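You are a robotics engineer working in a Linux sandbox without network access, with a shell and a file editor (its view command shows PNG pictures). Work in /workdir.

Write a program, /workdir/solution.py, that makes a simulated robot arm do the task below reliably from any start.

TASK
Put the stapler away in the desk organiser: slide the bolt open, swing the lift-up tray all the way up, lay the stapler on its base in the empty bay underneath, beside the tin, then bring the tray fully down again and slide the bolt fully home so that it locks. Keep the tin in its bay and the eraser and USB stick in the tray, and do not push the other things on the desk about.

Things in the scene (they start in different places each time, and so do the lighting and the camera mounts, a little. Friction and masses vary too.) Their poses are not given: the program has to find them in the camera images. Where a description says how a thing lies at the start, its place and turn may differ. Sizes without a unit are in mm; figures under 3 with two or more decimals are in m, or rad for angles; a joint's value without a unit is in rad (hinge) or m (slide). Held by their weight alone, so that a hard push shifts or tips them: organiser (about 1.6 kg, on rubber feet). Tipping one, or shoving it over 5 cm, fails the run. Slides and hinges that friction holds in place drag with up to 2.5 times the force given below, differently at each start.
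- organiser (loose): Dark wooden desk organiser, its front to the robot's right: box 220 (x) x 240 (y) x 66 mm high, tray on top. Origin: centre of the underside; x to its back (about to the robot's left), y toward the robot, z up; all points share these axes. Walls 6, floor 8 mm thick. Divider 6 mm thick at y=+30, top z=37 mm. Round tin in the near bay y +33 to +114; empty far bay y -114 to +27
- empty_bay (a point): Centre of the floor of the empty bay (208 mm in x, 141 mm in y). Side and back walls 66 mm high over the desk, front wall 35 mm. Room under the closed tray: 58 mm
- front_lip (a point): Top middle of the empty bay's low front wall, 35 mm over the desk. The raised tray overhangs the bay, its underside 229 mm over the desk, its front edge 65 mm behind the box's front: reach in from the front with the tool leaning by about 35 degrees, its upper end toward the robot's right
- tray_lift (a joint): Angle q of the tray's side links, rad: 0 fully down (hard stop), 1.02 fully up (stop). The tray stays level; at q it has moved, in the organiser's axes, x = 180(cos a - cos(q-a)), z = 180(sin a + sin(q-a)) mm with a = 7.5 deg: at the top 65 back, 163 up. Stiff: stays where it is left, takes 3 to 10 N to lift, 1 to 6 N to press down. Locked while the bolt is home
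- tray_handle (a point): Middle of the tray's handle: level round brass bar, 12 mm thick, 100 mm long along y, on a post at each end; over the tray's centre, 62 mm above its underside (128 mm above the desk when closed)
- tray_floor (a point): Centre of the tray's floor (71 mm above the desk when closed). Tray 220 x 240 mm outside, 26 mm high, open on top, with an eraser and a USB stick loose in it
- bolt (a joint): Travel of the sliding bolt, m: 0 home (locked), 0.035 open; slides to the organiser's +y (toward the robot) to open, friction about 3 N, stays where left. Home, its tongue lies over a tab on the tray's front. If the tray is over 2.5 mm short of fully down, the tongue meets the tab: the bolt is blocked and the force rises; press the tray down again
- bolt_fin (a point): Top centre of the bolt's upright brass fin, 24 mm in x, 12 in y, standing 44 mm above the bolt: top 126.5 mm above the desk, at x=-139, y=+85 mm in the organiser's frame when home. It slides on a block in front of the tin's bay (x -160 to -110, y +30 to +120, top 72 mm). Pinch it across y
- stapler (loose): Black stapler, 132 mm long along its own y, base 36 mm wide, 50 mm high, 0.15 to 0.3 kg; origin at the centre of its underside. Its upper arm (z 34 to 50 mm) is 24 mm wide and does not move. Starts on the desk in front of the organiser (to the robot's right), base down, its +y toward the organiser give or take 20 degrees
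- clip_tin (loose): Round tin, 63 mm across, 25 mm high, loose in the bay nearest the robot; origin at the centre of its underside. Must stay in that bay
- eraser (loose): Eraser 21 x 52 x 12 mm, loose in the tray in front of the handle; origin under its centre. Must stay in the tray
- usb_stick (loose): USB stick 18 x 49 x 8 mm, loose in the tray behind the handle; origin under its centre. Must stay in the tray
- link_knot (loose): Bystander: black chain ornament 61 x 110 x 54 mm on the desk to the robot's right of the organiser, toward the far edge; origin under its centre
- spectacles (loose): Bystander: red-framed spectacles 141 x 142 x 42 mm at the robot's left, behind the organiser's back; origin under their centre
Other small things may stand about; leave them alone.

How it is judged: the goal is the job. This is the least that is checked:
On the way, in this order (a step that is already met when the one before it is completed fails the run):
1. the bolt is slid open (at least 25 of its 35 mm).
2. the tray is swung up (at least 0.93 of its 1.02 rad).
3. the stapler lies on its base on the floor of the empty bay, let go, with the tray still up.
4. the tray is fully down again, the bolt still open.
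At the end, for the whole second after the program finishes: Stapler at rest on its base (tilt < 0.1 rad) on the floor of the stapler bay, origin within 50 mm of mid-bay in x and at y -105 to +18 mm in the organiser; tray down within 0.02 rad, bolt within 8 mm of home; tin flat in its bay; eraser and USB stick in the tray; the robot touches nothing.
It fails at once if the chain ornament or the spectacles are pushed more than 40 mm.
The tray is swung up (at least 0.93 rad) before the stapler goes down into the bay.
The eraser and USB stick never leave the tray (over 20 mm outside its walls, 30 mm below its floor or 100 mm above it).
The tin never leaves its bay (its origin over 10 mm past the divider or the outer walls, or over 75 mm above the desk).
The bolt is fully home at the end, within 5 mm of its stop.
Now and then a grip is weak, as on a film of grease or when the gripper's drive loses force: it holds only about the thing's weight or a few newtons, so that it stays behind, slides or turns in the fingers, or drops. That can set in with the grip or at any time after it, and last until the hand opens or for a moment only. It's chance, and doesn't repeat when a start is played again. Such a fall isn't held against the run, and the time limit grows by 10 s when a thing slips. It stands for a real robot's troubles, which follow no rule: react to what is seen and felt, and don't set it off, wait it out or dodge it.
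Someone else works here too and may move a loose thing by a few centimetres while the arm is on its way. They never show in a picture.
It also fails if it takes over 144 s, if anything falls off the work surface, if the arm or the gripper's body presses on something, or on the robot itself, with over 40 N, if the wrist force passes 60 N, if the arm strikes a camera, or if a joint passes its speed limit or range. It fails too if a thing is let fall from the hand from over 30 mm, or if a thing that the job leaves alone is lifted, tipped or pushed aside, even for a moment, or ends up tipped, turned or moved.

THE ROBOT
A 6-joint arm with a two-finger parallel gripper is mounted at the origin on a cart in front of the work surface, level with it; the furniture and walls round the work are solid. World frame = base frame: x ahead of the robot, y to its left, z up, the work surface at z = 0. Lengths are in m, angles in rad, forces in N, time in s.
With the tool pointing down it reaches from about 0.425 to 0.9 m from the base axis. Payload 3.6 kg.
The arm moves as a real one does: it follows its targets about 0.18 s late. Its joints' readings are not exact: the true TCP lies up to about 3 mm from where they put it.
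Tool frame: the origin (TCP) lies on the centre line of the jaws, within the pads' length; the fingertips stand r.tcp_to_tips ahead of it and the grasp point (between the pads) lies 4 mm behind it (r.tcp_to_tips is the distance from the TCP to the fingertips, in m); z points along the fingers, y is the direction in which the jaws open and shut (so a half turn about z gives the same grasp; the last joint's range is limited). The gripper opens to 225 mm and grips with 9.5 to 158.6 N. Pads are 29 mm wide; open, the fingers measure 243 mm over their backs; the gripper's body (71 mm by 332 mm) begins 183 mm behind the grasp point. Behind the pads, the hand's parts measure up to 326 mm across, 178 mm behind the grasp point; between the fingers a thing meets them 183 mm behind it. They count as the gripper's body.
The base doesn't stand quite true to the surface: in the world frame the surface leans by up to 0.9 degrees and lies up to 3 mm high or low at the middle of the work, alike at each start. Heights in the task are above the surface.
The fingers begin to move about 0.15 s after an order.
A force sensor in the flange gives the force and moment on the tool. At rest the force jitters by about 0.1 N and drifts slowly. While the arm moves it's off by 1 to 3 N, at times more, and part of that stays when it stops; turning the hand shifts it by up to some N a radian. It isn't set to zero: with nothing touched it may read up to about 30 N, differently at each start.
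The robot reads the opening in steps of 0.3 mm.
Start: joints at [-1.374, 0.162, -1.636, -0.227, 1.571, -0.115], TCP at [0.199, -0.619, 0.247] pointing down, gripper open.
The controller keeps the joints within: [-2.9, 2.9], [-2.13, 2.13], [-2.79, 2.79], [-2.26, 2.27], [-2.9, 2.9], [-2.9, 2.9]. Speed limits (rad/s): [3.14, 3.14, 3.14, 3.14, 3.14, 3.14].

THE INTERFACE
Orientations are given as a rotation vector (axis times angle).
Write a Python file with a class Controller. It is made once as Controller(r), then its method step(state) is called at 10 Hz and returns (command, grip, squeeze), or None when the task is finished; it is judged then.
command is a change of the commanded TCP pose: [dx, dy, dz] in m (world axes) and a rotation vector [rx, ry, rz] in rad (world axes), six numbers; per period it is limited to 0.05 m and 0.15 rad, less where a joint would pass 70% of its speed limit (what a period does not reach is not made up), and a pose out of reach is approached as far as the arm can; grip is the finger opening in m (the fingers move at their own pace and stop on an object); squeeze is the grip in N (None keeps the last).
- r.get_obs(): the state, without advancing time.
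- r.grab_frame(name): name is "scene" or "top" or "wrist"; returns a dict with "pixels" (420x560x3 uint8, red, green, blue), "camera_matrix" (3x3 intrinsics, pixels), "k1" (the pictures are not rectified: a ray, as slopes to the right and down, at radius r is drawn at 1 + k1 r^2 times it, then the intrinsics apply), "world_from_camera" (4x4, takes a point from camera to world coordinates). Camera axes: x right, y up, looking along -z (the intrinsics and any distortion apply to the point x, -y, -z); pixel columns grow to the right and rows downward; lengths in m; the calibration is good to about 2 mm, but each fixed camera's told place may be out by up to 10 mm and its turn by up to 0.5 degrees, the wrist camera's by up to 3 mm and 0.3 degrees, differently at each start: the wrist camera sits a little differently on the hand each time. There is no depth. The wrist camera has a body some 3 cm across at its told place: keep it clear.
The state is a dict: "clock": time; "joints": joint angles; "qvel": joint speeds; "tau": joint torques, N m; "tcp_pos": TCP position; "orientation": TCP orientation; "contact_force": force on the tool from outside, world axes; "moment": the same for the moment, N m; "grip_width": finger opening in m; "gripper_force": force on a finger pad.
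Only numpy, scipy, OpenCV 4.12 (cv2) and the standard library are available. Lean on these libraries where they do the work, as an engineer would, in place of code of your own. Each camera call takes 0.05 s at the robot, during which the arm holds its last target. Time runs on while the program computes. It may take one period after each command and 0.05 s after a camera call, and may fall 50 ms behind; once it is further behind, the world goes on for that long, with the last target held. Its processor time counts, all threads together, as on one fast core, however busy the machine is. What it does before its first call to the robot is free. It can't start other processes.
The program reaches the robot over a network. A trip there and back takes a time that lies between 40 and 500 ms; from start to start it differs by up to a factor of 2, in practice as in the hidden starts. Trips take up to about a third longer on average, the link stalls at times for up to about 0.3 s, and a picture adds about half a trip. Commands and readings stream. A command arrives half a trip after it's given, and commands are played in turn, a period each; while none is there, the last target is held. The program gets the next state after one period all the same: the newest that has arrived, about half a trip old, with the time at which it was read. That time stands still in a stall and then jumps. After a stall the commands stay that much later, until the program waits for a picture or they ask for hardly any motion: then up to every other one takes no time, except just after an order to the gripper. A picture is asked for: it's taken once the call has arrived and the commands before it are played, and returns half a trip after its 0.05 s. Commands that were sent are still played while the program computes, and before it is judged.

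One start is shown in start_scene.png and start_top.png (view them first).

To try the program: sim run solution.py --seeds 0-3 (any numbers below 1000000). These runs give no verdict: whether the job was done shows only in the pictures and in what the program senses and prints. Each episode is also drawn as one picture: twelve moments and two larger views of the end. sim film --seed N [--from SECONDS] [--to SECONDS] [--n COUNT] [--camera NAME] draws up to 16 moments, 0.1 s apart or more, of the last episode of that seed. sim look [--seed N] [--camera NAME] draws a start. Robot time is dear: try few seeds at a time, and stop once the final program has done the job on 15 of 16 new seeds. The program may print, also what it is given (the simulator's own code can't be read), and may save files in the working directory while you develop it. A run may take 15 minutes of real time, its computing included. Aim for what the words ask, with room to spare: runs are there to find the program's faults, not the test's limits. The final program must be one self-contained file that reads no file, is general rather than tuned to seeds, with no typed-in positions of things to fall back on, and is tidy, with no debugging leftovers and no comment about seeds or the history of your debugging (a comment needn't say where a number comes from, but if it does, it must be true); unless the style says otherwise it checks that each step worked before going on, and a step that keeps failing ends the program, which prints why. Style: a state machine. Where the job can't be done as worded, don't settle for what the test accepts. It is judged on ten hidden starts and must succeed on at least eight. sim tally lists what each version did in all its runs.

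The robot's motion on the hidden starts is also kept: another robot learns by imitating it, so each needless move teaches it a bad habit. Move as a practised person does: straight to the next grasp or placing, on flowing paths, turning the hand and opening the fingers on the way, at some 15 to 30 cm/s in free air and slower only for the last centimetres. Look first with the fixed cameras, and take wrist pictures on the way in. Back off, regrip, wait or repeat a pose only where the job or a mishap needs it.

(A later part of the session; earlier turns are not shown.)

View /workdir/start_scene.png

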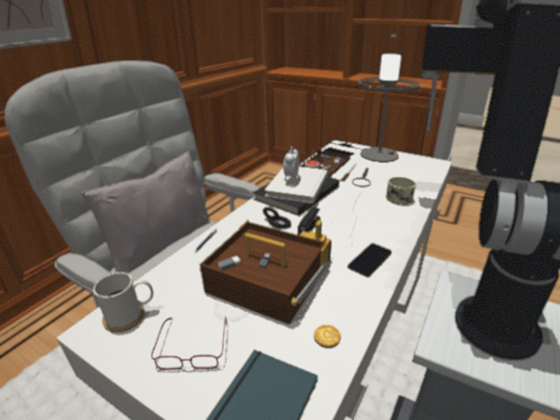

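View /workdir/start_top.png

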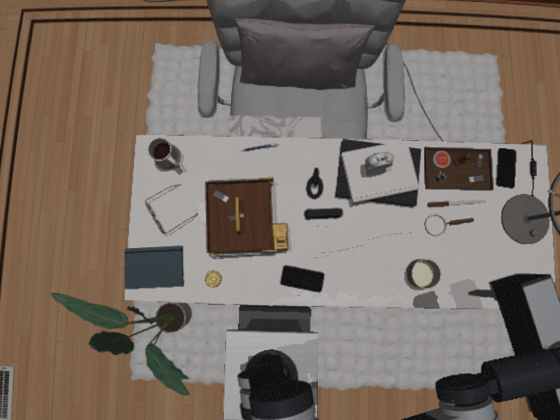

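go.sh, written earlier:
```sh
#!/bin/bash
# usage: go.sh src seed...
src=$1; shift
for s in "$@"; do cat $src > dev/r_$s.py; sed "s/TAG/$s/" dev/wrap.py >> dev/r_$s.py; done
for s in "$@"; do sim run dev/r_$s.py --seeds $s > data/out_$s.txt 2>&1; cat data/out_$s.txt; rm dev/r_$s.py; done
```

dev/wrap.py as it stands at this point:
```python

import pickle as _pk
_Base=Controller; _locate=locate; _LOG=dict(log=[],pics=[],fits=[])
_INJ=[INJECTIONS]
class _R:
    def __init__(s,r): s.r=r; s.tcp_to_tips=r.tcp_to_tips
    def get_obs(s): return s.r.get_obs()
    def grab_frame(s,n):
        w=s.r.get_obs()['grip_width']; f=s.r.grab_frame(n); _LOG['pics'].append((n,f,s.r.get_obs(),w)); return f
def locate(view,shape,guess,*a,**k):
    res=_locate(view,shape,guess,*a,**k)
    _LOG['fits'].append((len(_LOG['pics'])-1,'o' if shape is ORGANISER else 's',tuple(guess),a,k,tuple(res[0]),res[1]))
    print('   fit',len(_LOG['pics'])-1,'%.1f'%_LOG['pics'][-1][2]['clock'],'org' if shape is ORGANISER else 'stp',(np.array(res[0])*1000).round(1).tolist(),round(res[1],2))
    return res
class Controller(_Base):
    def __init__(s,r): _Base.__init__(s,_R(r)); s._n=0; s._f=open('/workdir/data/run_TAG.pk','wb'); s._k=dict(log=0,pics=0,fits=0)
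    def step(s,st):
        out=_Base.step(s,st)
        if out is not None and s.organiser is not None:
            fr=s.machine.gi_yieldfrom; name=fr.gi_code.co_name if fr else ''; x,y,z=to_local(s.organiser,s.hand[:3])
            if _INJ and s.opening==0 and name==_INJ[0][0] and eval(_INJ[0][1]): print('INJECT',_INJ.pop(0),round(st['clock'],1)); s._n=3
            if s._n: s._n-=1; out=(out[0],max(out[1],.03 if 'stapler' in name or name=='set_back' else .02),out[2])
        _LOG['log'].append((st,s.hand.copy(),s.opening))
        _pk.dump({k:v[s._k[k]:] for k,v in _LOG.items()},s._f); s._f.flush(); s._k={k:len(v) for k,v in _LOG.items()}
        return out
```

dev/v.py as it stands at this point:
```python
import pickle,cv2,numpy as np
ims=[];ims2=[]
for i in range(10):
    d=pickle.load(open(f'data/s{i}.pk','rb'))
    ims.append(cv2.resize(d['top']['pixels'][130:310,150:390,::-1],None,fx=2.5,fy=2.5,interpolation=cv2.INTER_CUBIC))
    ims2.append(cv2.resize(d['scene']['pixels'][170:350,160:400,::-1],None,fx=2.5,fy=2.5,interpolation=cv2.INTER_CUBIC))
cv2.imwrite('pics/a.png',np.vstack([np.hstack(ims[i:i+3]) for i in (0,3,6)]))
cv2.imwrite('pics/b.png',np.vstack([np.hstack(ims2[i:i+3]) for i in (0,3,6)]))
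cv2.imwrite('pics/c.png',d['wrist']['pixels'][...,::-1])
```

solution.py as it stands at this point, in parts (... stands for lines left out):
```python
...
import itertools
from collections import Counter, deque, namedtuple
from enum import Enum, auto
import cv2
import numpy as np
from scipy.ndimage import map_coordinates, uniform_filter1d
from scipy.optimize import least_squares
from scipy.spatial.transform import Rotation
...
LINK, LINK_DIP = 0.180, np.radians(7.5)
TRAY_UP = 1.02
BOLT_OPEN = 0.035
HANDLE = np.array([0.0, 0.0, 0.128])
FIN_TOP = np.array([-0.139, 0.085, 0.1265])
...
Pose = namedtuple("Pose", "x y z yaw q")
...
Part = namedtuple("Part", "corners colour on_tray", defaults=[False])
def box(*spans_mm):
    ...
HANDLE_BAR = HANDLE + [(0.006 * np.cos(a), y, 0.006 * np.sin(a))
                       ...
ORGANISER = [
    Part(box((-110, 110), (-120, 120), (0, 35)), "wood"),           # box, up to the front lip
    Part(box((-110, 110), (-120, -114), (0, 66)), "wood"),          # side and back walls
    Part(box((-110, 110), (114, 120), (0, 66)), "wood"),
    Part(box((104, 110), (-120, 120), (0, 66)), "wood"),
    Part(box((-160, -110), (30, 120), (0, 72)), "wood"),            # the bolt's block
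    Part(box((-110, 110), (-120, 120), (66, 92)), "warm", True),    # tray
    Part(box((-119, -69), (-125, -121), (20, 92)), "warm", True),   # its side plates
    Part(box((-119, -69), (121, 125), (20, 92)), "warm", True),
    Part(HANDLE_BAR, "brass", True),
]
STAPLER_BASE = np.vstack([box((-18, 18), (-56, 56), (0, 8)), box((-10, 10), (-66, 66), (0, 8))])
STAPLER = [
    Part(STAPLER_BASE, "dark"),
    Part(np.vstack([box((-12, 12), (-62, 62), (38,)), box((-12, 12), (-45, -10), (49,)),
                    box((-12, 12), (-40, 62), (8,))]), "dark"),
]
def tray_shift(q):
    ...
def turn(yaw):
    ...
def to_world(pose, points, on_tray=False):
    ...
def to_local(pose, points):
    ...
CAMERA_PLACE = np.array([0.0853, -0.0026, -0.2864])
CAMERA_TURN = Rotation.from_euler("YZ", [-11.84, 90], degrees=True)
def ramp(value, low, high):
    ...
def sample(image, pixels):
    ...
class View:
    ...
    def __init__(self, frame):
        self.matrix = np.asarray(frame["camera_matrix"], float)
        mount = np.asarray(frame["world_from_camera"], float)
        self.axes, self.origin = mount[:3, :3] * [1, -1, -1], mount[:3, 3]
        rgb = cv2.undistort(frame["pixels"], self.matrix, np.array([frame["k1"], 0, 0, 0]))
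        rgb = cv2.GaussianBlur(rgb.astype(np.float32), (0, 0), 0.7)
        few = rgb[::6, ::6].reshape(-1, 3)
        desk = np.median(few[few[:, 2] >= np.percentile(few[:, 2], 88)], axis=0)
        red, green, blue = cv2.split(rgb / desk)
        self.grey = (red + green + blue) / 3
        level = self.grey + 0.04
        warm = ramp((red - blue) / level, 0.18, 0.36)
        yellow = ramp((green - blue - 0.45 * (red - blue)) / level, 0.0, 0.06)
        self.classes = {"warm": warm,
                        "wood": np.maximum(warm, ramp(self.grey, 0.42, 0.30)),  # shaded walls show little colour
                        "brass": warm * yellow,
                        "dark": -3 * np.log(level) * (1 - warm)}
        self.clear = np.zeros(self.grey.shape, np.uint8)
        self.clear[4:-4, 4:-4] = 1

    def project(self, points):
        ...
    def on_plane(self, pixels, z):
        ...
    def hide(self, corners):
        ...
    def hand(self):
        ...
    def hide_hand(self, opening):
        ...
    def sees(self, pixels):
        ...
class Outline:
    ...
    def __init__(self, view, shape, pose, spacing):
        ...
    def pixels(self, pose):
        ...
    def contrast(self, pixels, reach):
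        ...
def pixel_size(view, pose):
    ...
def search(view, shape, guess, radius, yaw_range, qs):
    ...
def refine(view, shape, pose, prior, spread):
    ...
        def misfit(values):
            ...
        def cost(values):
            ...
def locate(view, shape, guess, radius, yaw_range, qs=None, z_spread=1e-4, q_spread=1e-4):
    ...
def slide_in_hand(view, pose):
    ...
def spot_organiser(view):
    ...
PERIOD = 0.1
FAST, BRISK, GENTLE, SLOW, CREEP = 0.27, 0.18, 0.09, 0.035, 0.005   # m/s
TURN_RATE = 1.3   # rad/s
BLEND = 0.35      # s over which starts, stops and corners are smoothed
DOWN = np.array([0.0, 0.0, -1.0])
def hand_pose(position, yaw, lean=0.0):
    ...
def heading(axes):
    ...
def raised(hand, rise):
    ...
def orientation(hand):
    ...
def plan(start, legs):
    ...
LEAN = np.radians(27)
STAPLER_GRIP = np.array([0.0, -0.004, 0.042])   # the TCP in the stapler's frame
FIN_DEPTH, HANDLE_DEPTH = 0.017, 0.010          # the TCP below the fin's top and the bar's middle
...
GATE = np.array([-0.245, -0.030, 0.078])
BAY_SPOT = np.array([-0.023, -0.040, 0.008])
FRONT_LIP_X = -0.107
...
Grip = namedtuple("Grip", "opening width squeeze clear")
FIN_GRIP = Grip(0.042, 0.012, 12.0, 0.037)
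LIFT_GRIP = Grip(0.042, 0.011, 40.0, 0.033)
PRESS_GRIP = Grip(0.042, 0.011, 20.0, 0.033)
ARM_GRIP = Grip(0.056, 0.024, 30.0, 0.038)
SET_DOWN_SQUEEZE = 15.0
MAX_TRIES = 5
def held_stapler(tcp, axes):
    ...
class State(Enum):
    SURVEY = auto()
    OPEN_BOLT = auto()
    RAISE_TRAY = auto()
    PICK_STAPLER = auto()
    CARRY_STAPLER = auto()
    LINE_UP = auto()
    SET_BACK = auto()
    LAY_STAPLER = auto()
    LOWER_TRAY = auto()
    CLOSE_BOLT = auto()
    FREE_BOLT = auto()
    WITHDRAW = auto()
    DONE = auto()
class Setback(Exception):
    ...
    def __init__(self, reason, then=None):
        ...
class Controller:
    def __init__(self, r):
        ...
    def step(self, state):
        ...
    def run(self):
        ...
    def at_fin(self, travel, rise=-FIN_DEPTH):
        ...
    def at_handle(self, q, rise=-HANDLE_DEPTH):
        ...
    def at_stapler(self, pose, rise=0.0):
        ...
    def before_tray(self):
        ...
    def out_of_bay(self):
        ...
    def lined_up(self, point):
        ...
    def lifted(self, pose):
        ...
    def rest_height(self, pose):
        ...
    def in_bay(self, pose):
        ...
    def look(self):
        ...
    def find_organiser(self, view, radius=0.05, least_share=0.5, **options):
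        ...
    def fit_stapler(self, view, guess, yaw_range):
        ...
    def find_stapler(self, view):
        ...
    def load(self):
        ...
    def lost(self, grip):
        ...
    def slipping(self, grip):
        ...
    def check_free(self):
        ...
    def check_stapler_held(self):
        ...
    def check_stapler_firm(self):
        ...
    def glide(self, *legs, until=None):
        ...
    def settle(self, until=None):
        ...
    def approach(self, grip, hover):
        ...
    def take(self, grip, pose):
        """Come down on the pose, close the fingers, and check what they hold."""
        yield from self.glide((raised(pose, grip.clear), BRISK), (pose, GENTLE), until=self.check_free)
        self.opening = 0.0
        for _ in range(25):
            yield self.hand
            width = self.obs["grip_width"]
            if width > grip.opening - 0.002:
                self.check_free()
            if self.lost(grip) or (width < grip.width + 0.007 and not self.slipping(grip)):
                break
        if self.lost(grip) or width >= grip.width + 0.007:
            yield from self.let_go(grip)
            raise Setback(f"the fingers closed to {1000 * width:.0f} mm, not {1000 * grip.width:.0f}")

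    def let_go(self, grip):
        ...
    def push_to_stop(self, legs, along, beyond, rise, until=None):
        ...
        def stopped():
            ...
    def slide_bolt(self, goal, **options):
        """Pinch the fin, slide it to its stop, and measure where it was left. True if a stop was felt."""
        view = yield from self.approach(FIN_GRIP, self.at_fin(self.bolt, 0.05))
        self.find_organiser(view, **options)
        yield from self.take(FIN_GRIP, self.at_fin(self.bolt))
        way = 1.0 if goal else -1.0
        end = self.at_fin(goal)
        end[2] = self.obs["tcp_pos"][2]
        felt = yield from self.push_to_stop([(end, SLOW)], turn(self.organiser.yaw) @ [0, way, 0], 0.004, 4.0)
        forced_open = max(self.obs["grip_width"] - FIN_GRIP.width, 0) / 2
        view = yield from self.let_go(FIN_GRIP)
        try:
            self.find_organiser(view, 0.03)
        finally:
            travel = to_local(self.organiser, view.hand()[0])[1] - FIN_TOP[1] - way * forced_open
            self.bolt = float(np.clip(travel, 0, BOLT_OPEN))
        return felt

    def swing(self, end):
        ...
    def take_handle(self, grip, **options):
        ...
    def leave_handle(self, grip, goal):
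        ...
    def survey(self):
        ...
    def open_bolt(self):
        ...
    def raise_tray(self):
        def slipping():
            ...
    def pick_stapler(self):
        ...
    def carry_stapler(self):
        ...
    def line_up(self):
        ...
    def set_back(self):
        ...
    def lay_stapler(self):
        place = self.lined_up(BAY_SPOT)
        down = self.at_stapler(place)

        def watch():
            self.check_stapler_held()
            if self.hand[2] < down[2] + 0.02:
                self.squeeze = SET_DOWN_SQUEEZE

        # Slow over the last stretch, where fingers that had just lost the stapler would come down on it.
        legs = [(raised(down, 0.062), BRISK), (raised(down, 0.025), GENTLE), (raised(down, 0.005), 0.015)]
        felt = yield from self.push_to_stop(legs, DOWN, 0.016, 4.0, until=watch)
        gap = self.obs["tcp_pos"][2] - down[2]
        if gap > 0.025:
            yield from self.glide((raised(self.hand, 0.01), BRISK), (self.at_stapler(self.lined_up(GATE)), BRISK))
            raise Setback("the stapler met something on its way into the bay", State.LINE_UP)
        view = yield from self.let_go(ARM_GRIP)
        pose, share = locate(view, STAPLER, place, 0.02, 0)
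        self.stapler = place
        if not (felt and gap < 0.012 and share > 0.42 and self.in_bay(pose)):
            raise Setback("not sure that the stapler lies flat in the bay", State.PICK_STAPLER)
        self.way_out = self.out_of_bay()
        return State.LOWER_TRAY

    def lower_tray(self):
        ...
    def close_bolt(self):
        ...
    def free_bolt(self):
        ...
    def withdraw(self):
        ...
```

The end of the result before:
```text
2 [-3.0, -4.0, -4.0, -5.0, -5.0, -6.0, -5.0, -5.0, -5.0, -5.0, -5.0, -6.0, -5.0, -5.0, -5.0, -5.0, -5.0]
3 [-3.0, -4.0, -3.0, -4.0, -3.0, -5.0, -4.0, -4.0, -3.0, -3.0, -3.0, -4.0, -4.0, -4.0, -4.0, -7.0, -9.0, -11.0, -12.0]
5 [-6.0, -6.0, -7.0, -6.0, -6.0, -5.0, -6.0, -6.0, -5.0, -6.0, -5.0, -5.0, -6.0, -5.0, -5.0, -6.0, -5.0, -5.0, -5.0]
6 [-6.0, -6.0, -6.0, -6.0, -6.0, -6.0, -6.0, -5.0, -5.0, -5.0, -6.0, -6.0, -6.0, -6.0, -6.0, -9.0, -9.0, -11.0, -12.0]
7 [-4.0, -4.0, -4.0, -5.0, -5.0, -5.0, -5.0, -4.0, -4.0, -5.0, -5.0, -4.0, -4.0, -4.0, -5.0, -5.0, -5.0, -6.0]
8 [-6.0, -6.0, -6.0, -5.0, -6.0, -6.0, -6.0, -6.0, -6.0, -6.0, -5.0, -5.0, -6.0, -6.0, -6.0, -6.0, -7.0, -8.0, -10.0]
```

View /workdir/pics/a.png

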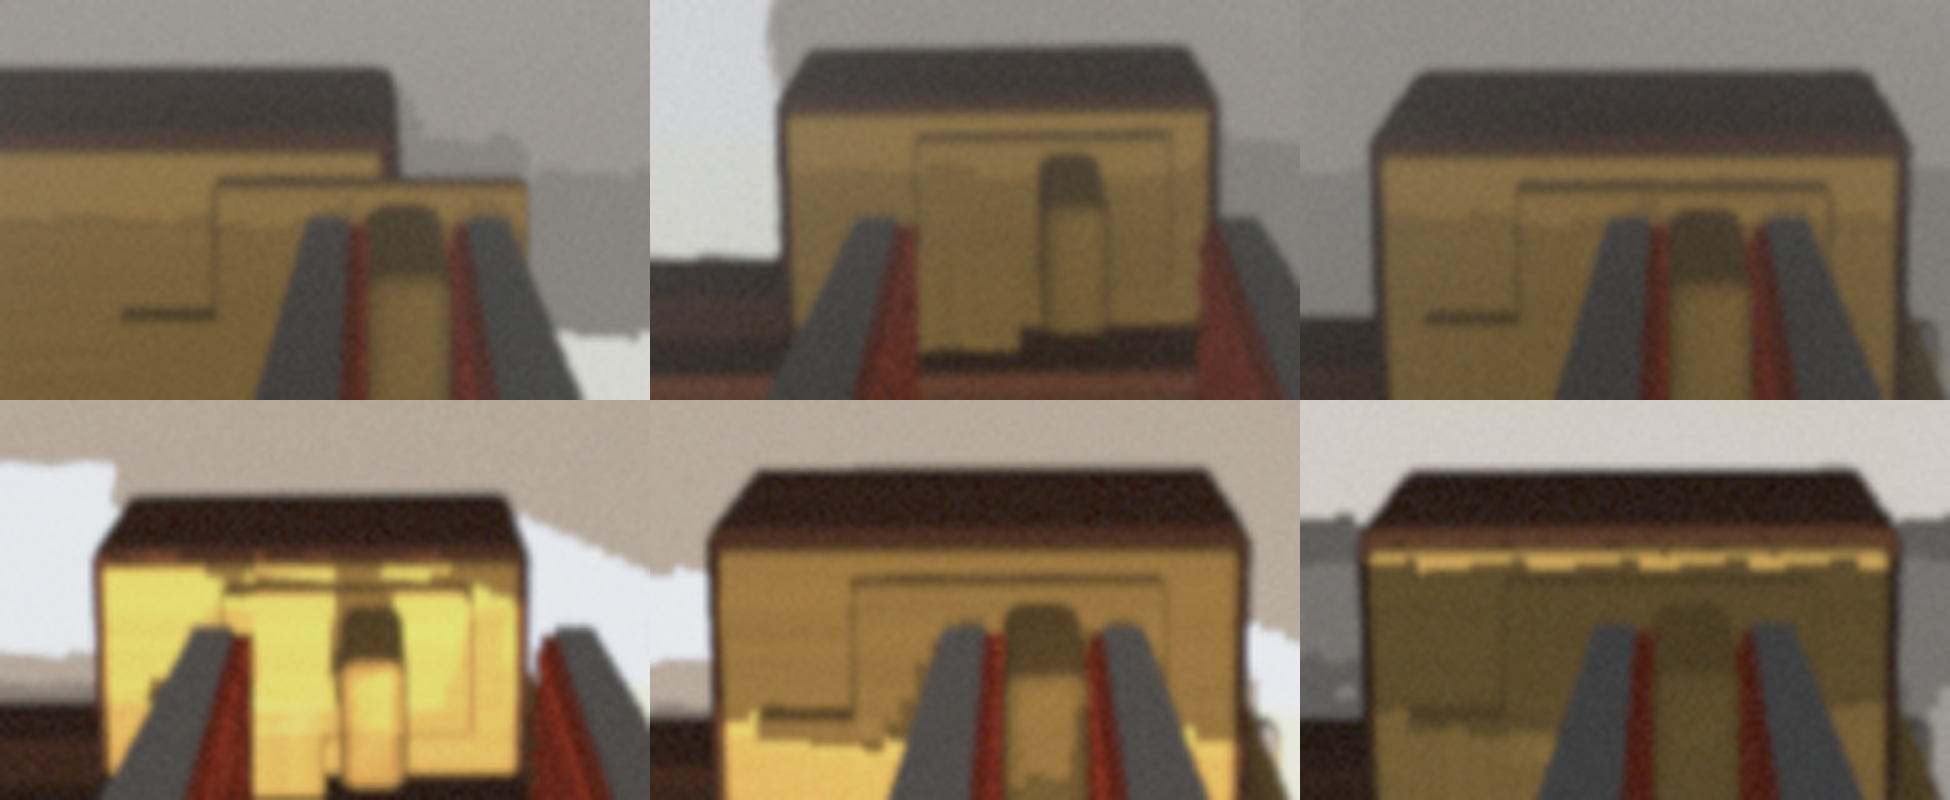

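```bash
cd /workdir; python3 - <<'E'
s=open('dev/p2.py').read()
s=s.replace('''        legs = [(raised(down, 0.062), BRISK), (raised(down, 0.025), GENTLE), (raised(down, 0.005), 0.015)]
''','''        legs = [(raised(down, 0.062), BRISK), (raised(down, 0.037), GENTLE),
                (raised(down, 0.024), SLOW), (raised(down, 0.005), 0.016)]
''')
s=s.replace('''        end = self.at_fin(goal)
        end[2] = self.obs["tcp_pos"][2]
        felt = yield from self.push_to_stop([(end, SLOW)], turn(self.organiser.yaw) @ [0, way, 0], 0.004, 4.0)
''','''        legs = [(self.at_fin(goal + way * 0.002), SLOW)]   # the arm trails a little under the drag
        felt = yield from self.push_to_stop(legs, turn(self.organiser.yaw) @ [0, way, 0], 0.005, 4.0)
''')
open('dev/p2.py','w').write(s)
s=open('dev/wrap.py').read()
s=s.replace("s._n=3","s._n=2").replace("max(out[1],.03 if","max(out[1],.027 if")
open('dev/wrap.py','w').write(s)
E
cat dev/p1.py dev/p2.py > solution.py
INJ="('lay_stapler','x>-.11'),('lower_tray','z<.22')" dev/go.sh solution.py 4
INJ="('lay_stapler','x>-.17')" dev/go.sh solution.py 7
python3 -c "
exec(open('dev/an.py').read()); sheet(4,range(5,30),scale=1,n=4); sheet(7,range(5,30),scale=1,n=4,out='pics/b.png')"
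```

View /workdir/pics/a.png

View /workdir/pics/b.png

```text
seed 4: ran (65.78 s, 1.32 s of it while the program computed)
  peaks (forces smoothed over 0.04 s; joint_speed as a share of its limit): {'wrist_N': 31.4, 'joint_speed': 0.34}
  printed:
       fit 0 0.6 org [553.5, -5.5, -0.0, 1398.8, -0.0] 0.98
       fit 0 0.6 stp [516.1, -317.0, -0.0, 108.0, 0.0] 1.0
       fit 1 3.9 org [558.6, -6.5, -8.0, 1421.5, -0.0] 0.88
       fit 2 9.1 org [556.2, -6.1, -8.0, 1416.4, 0.0] 0.74
       fit 3 11.8 org [558.9, -10.0, -8.5, 1412.8, 0.0] 0.84
       fit 4 17.6 org [558.6, -11.8, -8.4, 1410.9, 1029.9] 0.69
       fit 5 20.8 stp [524.5, -320.5, -8.4, 138.4, 0.0] 0.88
       fit 6 24.8 org [555.3, -1.5, -8.4, 1419.3, 1020.0] 0.91
    INJECT ('lay_stapler', 'x>-.11') 26.0
    27.0 s, LAY_STAPLER: the stapler slipped from the fingers
       fit 7 28.3 stp [586.8, -65.5, 4.3, -193.9, 0.0] 0.79
       fit 8 32.7 org [555.8, -1.8, -8.4, 1413.3, 1020.0] 0.87
       fit 9 40.7 stp [590.8, -34.7, -0.4, -135.7, 0.0] 0.55
       fit 10 44.0 org [558.9, -6.8, -8.4, 1411.3, 1005.2] 0.87
    INJECT ('lower_tray', 'z<.22') 46.4
       fit 11 48.0 org [563.4, -11.2, -8.4, 1414.4, 6.4] 0.58
       fit 11 48.0 org [559.1, -8.8, -8.4, 1407.0, 211.4] 0.78
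    48.0 s, LOWER_TRAY: the tray is not surely on its stop, at 0.21 rad
       fit 12 49.8 org [558.6, -9.0, -8.4, 1408.8, 181.1] 0.77
       fit 13 54.2 org [558.0, -10.2, -8.4, 1410.9, -12.8] 0.86
       fit 14 56.9 org [555.0, -6.6, -8.4, 1412.2, 0.0] 0.75
       fit 15 62.1 org [555.1, -6.9, -8.4, 1413.4, 0.0] 0.87
    The stapler is put away and the organiser is locked.
seed 4 drawn, picture: /workdir/pics/film_25_4.png
1 run
seed 7: ran (54.89 s, 0.72 s of it while the program computed)
  peaks (forces smoothed over 0.04 s; joint_speed as a share of its limit): {'wrist_N': 31.15, 'joint_speed': 0.35}
  printed:
       fit 0 0.5 org [585.8, 102.6, -0.0, 1466.9, -0.0] 0.99
       fit 0 0.5 stp [422.5, -337.2, -0.0, 275.7, 0.0] 1.0
       fit 1 4.1 org [579.6, 105.9, -4.7, 1477.2, -0.0] 0.85
       fit 2 9.0 org [578.2, 106.2, -4.7, 1471.0, 0.0] 0.76
       fit 3 11.4 org [579.6, 101.9, -5.1, 1469.5, 0.0] 0.83
       fit 4 16.7 org [579.5, 101.4, -5.0, 1466.2, 1024.5] 0.76
       fit 5 20.2 stp [415.6, -335.4, -5.1, 292.0, 0.0] 0.93
       fit 6 24.6 org [577.0, 110.3, -5.0, 1473.2, 1020.0] 0.9
    INJECT ('lay_stapler', 'x>-.17') 25.3
    26.2 s, LAY_STAPLER: the stapler slipped from the fingers
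       fit 7 27.7 stp [599.7, -52.8, 11.9, -81.2, 0.0] 0.78
       fit 7 27.7 stp [600.5, -42.9, 6.4, -78.3, 0.0] 0.75
       fit 8 31.5 org [576.9, 109.7, -5.0, 1475.4, 1020.0] 0.87
       fit 9 35.7 stp [613.1, 77.7, 3.0, -98.8, 0.0] 0.51
       fit 10 38.7 org [579.4, 104.7, -5.0, 1470.5, 1011.2] 0.88
       fit 11 44.3 org [579.6, 104.8, -5.0, 1467.9, -7.1] 0.79
       fit 12 46.8 org [577.9, 109.0, -5.0, 1469.0, -0.0] 0.74
       fit 13 51.6 org [577.8, 108.5, -5.0, 1468.7, 0.0] 0.84
    The stapler is put away and the organiser is locked.
seed 7 drawn, picture: /workdir/pics/film_26_7.png
1 run
```

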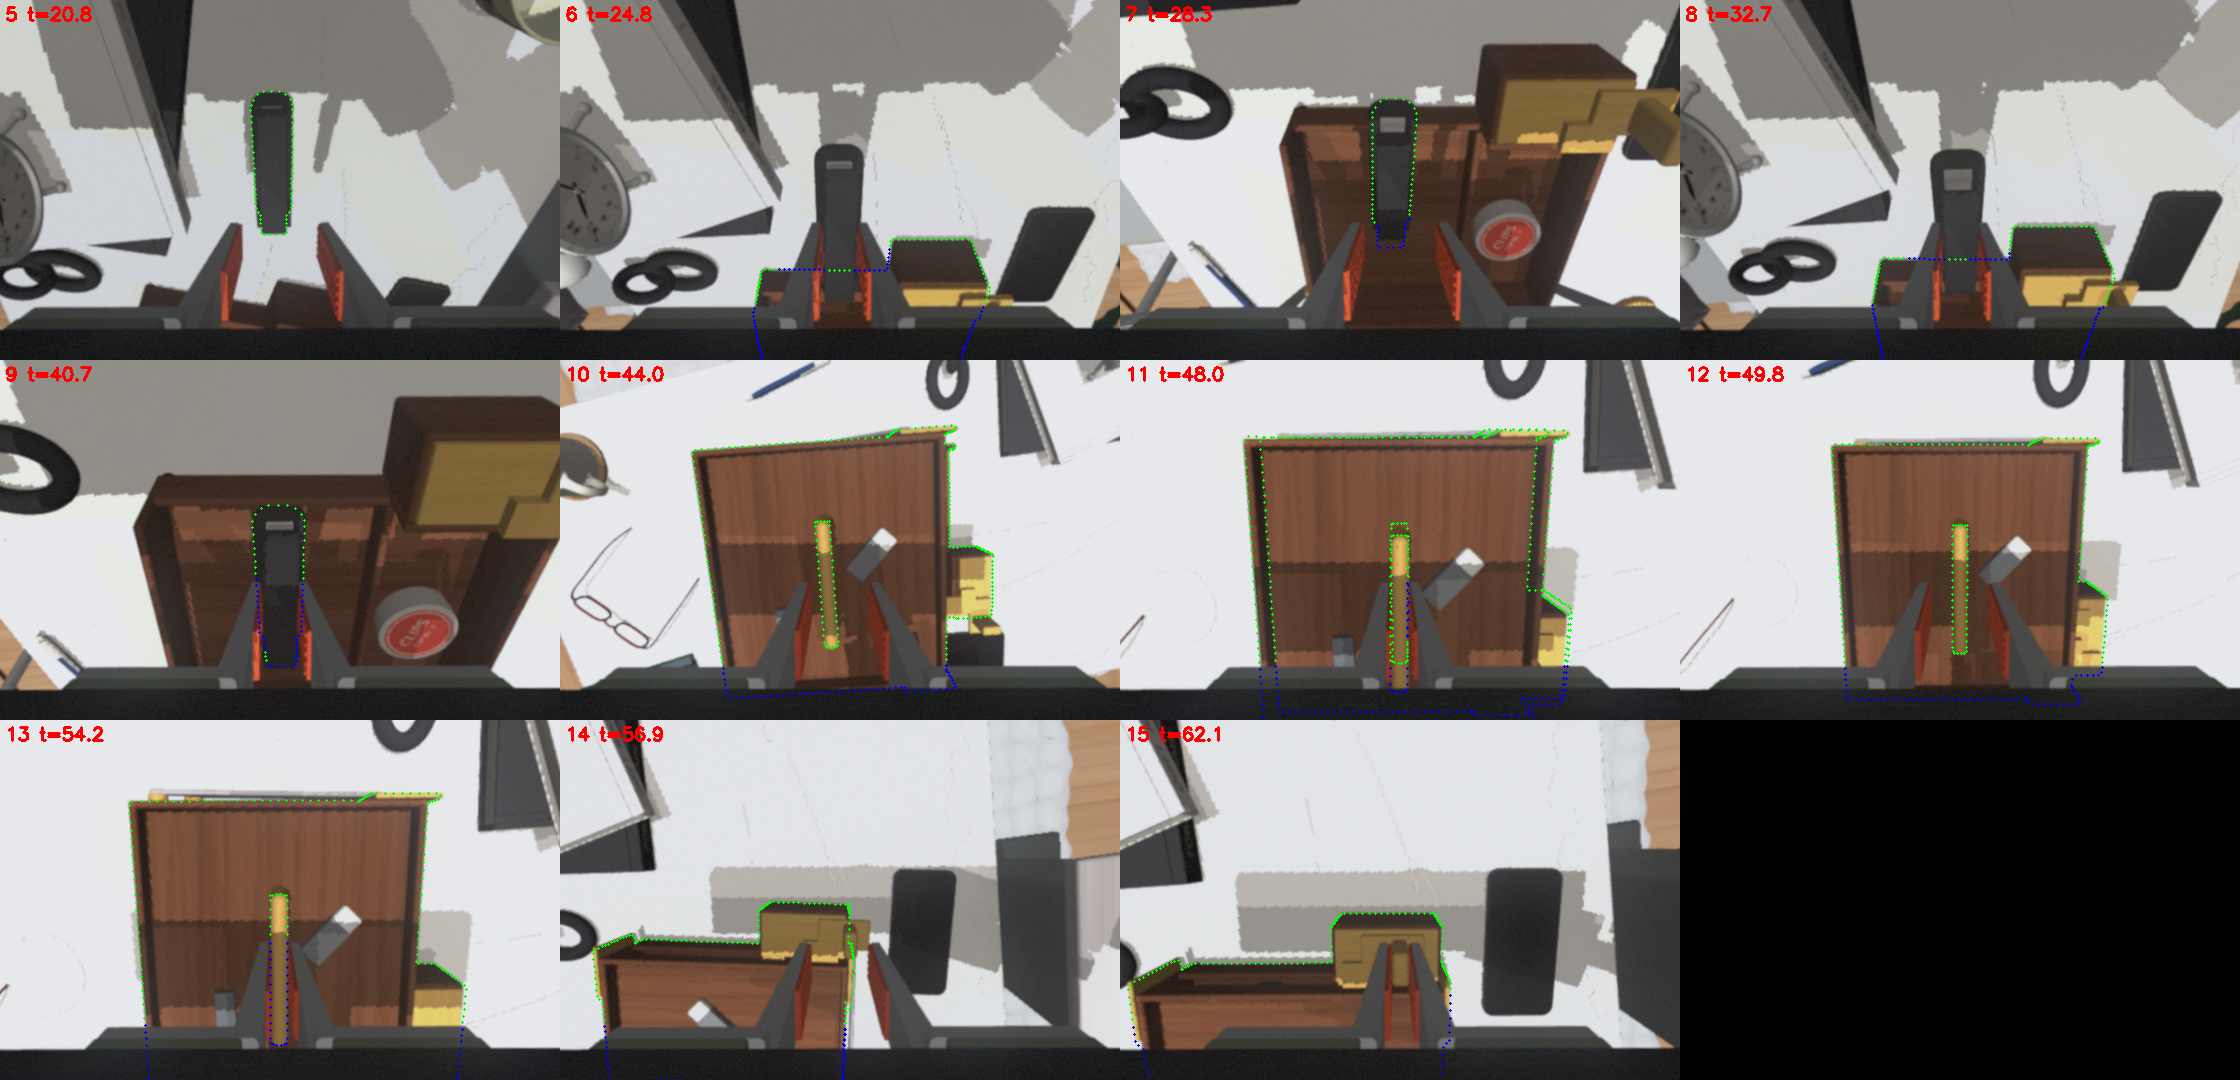

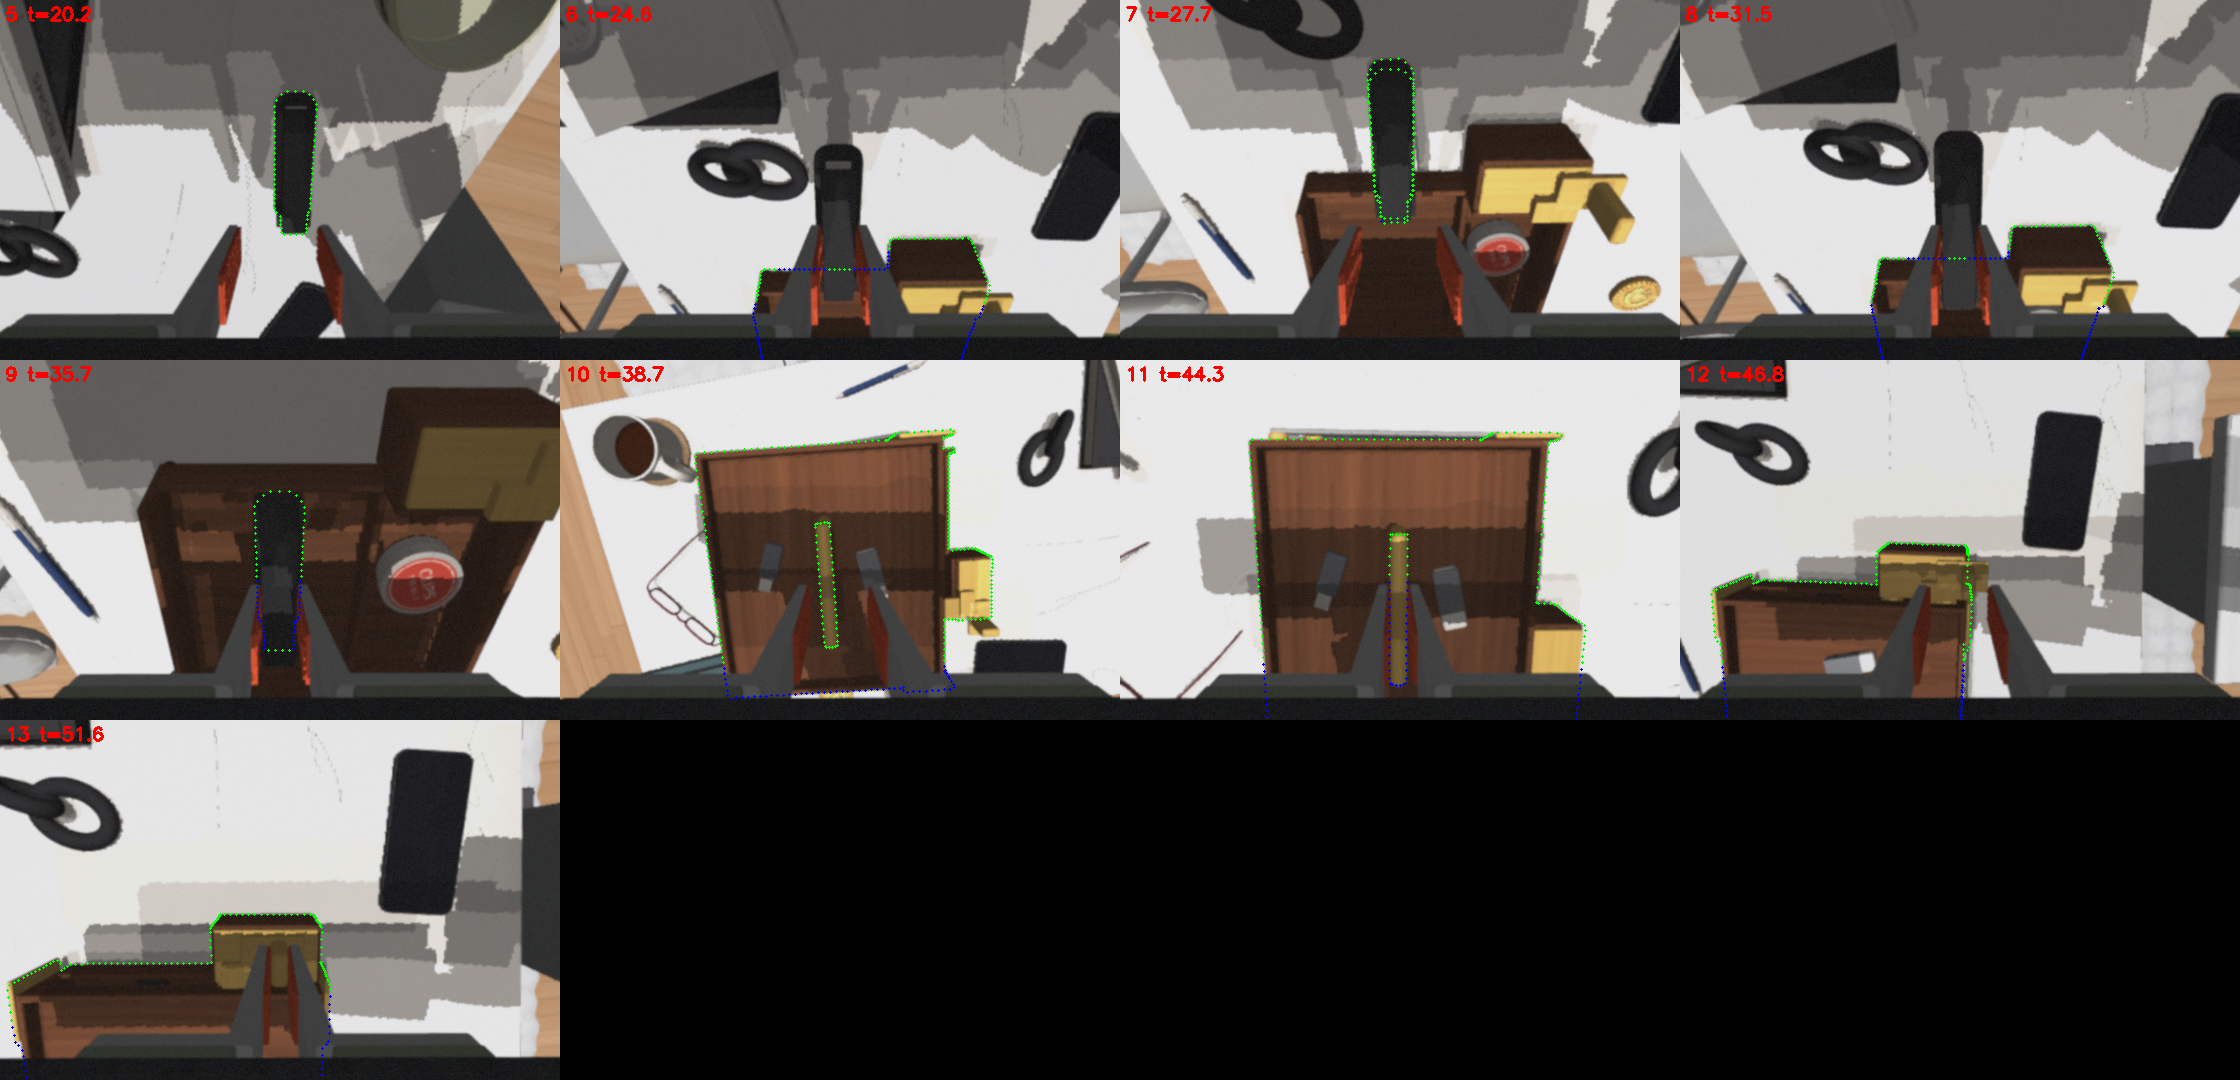

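```bash
cd /workdir; python3 - <<'E'
s=open('dev/p1.py').read()
s=s.replace("ramp(self.grey, 0.42, 0.30)","ramp(self.grey, 0.48, 0.15)")
open('dev/p1.py','w').write(s)
s=open('dev/p2.py').read()
s=s.replace('''        for _ in range(25):
            yield self.hand
            width = self.obs["grip_width"]
            if width > grip.opening - 0.002:
                self.check_free()
            if self.lost(grip) or (width < grip.width + 0.007 and not self.slipping(grip)):
                break
        if self.lost(grip) or width >= grip.width + 0.007:
''','''        shut = 0
        for _ in range(25):
            yield self.hand
            width = self.obs["grip_width"]
            if width > grip.opening - 0.002:
                self.check_free()
            shut += width < grip.width + 0.007
            if shut and (shut > 3 or not self.slipping(grip)):
                break
        if self.lost(grip) or not shut:
''')
open('dev/p2.py','w').write(s)
E
cat dev/p1.py dev/p2.py > solution.py
cat > dev/t5.py <<'E'
exec(open('dev/an.py').read())
rng=np.random.default_rng(1)
for s in map(int,sys.argv[1:]):
    D=load(s); out=[]
    for f in D['fits']:
        if f[1]!='o' or f[6]<.65: continue
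        p=D['pics'][f[0]]; v=view(p); b=Pose(*f[5])
        if .02<p[3]<.03: v.hide(to_world(held_stapler(*v.hand()), box((-22, 22), (-70, 70), (0, 50))))
        r=f[3][0]; worst=0; sh=1
        for k in range(4):
            g=b._replace(x=b.x+rng.uniform(-r,r)*.6,y=b.y+rng.uniform(-r,r)*.6,yaw=b.yaw+rng.uniform(-r,r))
            a,h=locate(v,ORGANISER,g,*f[3],**f[4]); worst=max(worst,np.hypot(a.x-b.x,a.y-b.y)); sh=min(sh,h)
        out.append(f"{f[0]}:{worst*1000:.0f}/{sh:.2f}")
        if f[0]==4 and b.q>.98:
            print('   start too high',[(round(a.q,2),round(h,2)) for a,h in (locate(v,ORGANISER,b,.016,.032,qs=[b.q+d],q_spread=.03) for d in (.06,.1,.15,.2))])
    print(s,*out)
E
OPENBLAS_NUM_THREADS=1 python3 dev/t5.py 2 3 4 5 6 7 8 9 | sed 's/np.float64//g'; sim tally | tail -8
```

```text
   start too high [((1.06), (0.7)), ((1.06), (0.7)), ((1.16), (0.48)), ((1.23), (0.34))]
2 0:1/0.99 1:1/0.91 2:1/0.78 3:0/0.77 4:4/0.70 6:3/0.85 8:1/0.78 9:0/0.82 10:1/0.73 11:1/0.88
   start too high [((1.05), (0.65)), ((1.05), (0.66)), ((1.15), (0.47)), ((1.27), (0.32))]
3 0:0/0.99 1:2/0.99 2:1/0.74 3:0/0.83 4:1/0.65 6:4/0.91 8:1/0.83 9:0/0.78 10:1/0.76 11:1/0.82
   start too high [((1.03), (0.69)), ((1.03), (0.69)), ((1.15), (0.47)), ((1.24), (0.35))]
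4 0:0/0.98 1:1/0.84 2:0/0.74 3:0/0.84 4:0/0.69 6:0/0.89 8:0/0.87 10:0/0.87 11:0/0.78 12:0/0.78 13:0/0.86 14:0/0.75 15:0/0.87
   start too high [((1.07), (0.41)), ((1.03), (0.77)), ((1.16), (0.47)), ((1.21), (0.36))]
5 0:0/0.99 1:0/0.84 2:0/0.75 3:0/0.78 4:1/0.76 6:0/0.90 8:0/0.86 9:0/0.81 10:0/0.72 11:0/0.86
   start too high [((1.03), (0.74)), ((1.03), (0.74)), ((1.16), (0.47)), ((1.16), (0.46))]
6 0:0/0.97 1:0/0.94 2:0/0.74 3:0/0.76 4:1/0.75 6:0/0.92 8:0/0.83 9:0/0.80 10:0/0.72 11:0/0.85
   start too high [((1.04), (0.43)), ((1.03), (0.72)), ((1.15), (0.48)), ((1.21), (0.35))]
7 0:0/0.99 1:1/0.86 2:0/0.76 3:0/0.83 4:0/0.76 6:0/0.88 8:0/0.87 10:0/0.90 11:0/0.79 12:0/0.75 13:0/0.84
   start too high [((1.03), (0.77)), ((1.03), (0.73)), ((1.15), (0.45)), ((1.17), (0.4))]
8 0:0/1.00 1:0/0.86 2:0/0.70 3:2/0.81 4:0/0.78 6:0/0.92 8:0/0.85 9:1/0.74 10:0/0.76 11:0/0.85
   start too high [((1.03), (0.75)), ((1.03), (0.75)), ((1.17), (0.45)), ((1.15), (0.45))]
9 0:0/0.99 1:0/0.87 2:0/0.72 3:0/0.85 4:0/0.75 7:0/0.82 9:0/0.87 10:0/0.87 11:0/0.75 12:0/0.93 13:0/0.88 14:0/0.94
version 11, dev/r_9.py: 1 runs, on seeds 9; peak wrist force 22 N, highest fall 0 mm, largest shift of a thing to be left alone 0 mm
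version 12, dev/r_4.py: 1 runs, on seeds 4; peak wrist force 63 N, highest fall 24 mm, largest shift of a thing to be left alone 0 mm
version 13, dev/r_9.py: 1 runs, on seeds 9; peak wrist force 24 N, highest fall 58 mm, largest shift of a thing to be left alone 0 mm
version 14, dev/r_4.py: 1 runs, on seeds 4; peak wrist force 62 N, highest fall 18 mm, largest shift of a thing to be left alone 0 mm
version 15, dev/r_9.py: 1 runs, on seeds 9; peak wrist force 31 N, highest fall 49 mm, largest shift of a thing to be left alone 0 mm
version 16, dev/r_4.py: 1 runs, on seeds 4; peak wrist force 31 N, highest fall 24 mm, largest shift of a thing to be left alone 0 mm
version 17, dev/r_7.py: 1 runs, on seeds 7; peak wrist force 31 N, highest fall 26 mm, largest shift of a thing to be left alone 0 mm
The program as it stands hasn't run.
```

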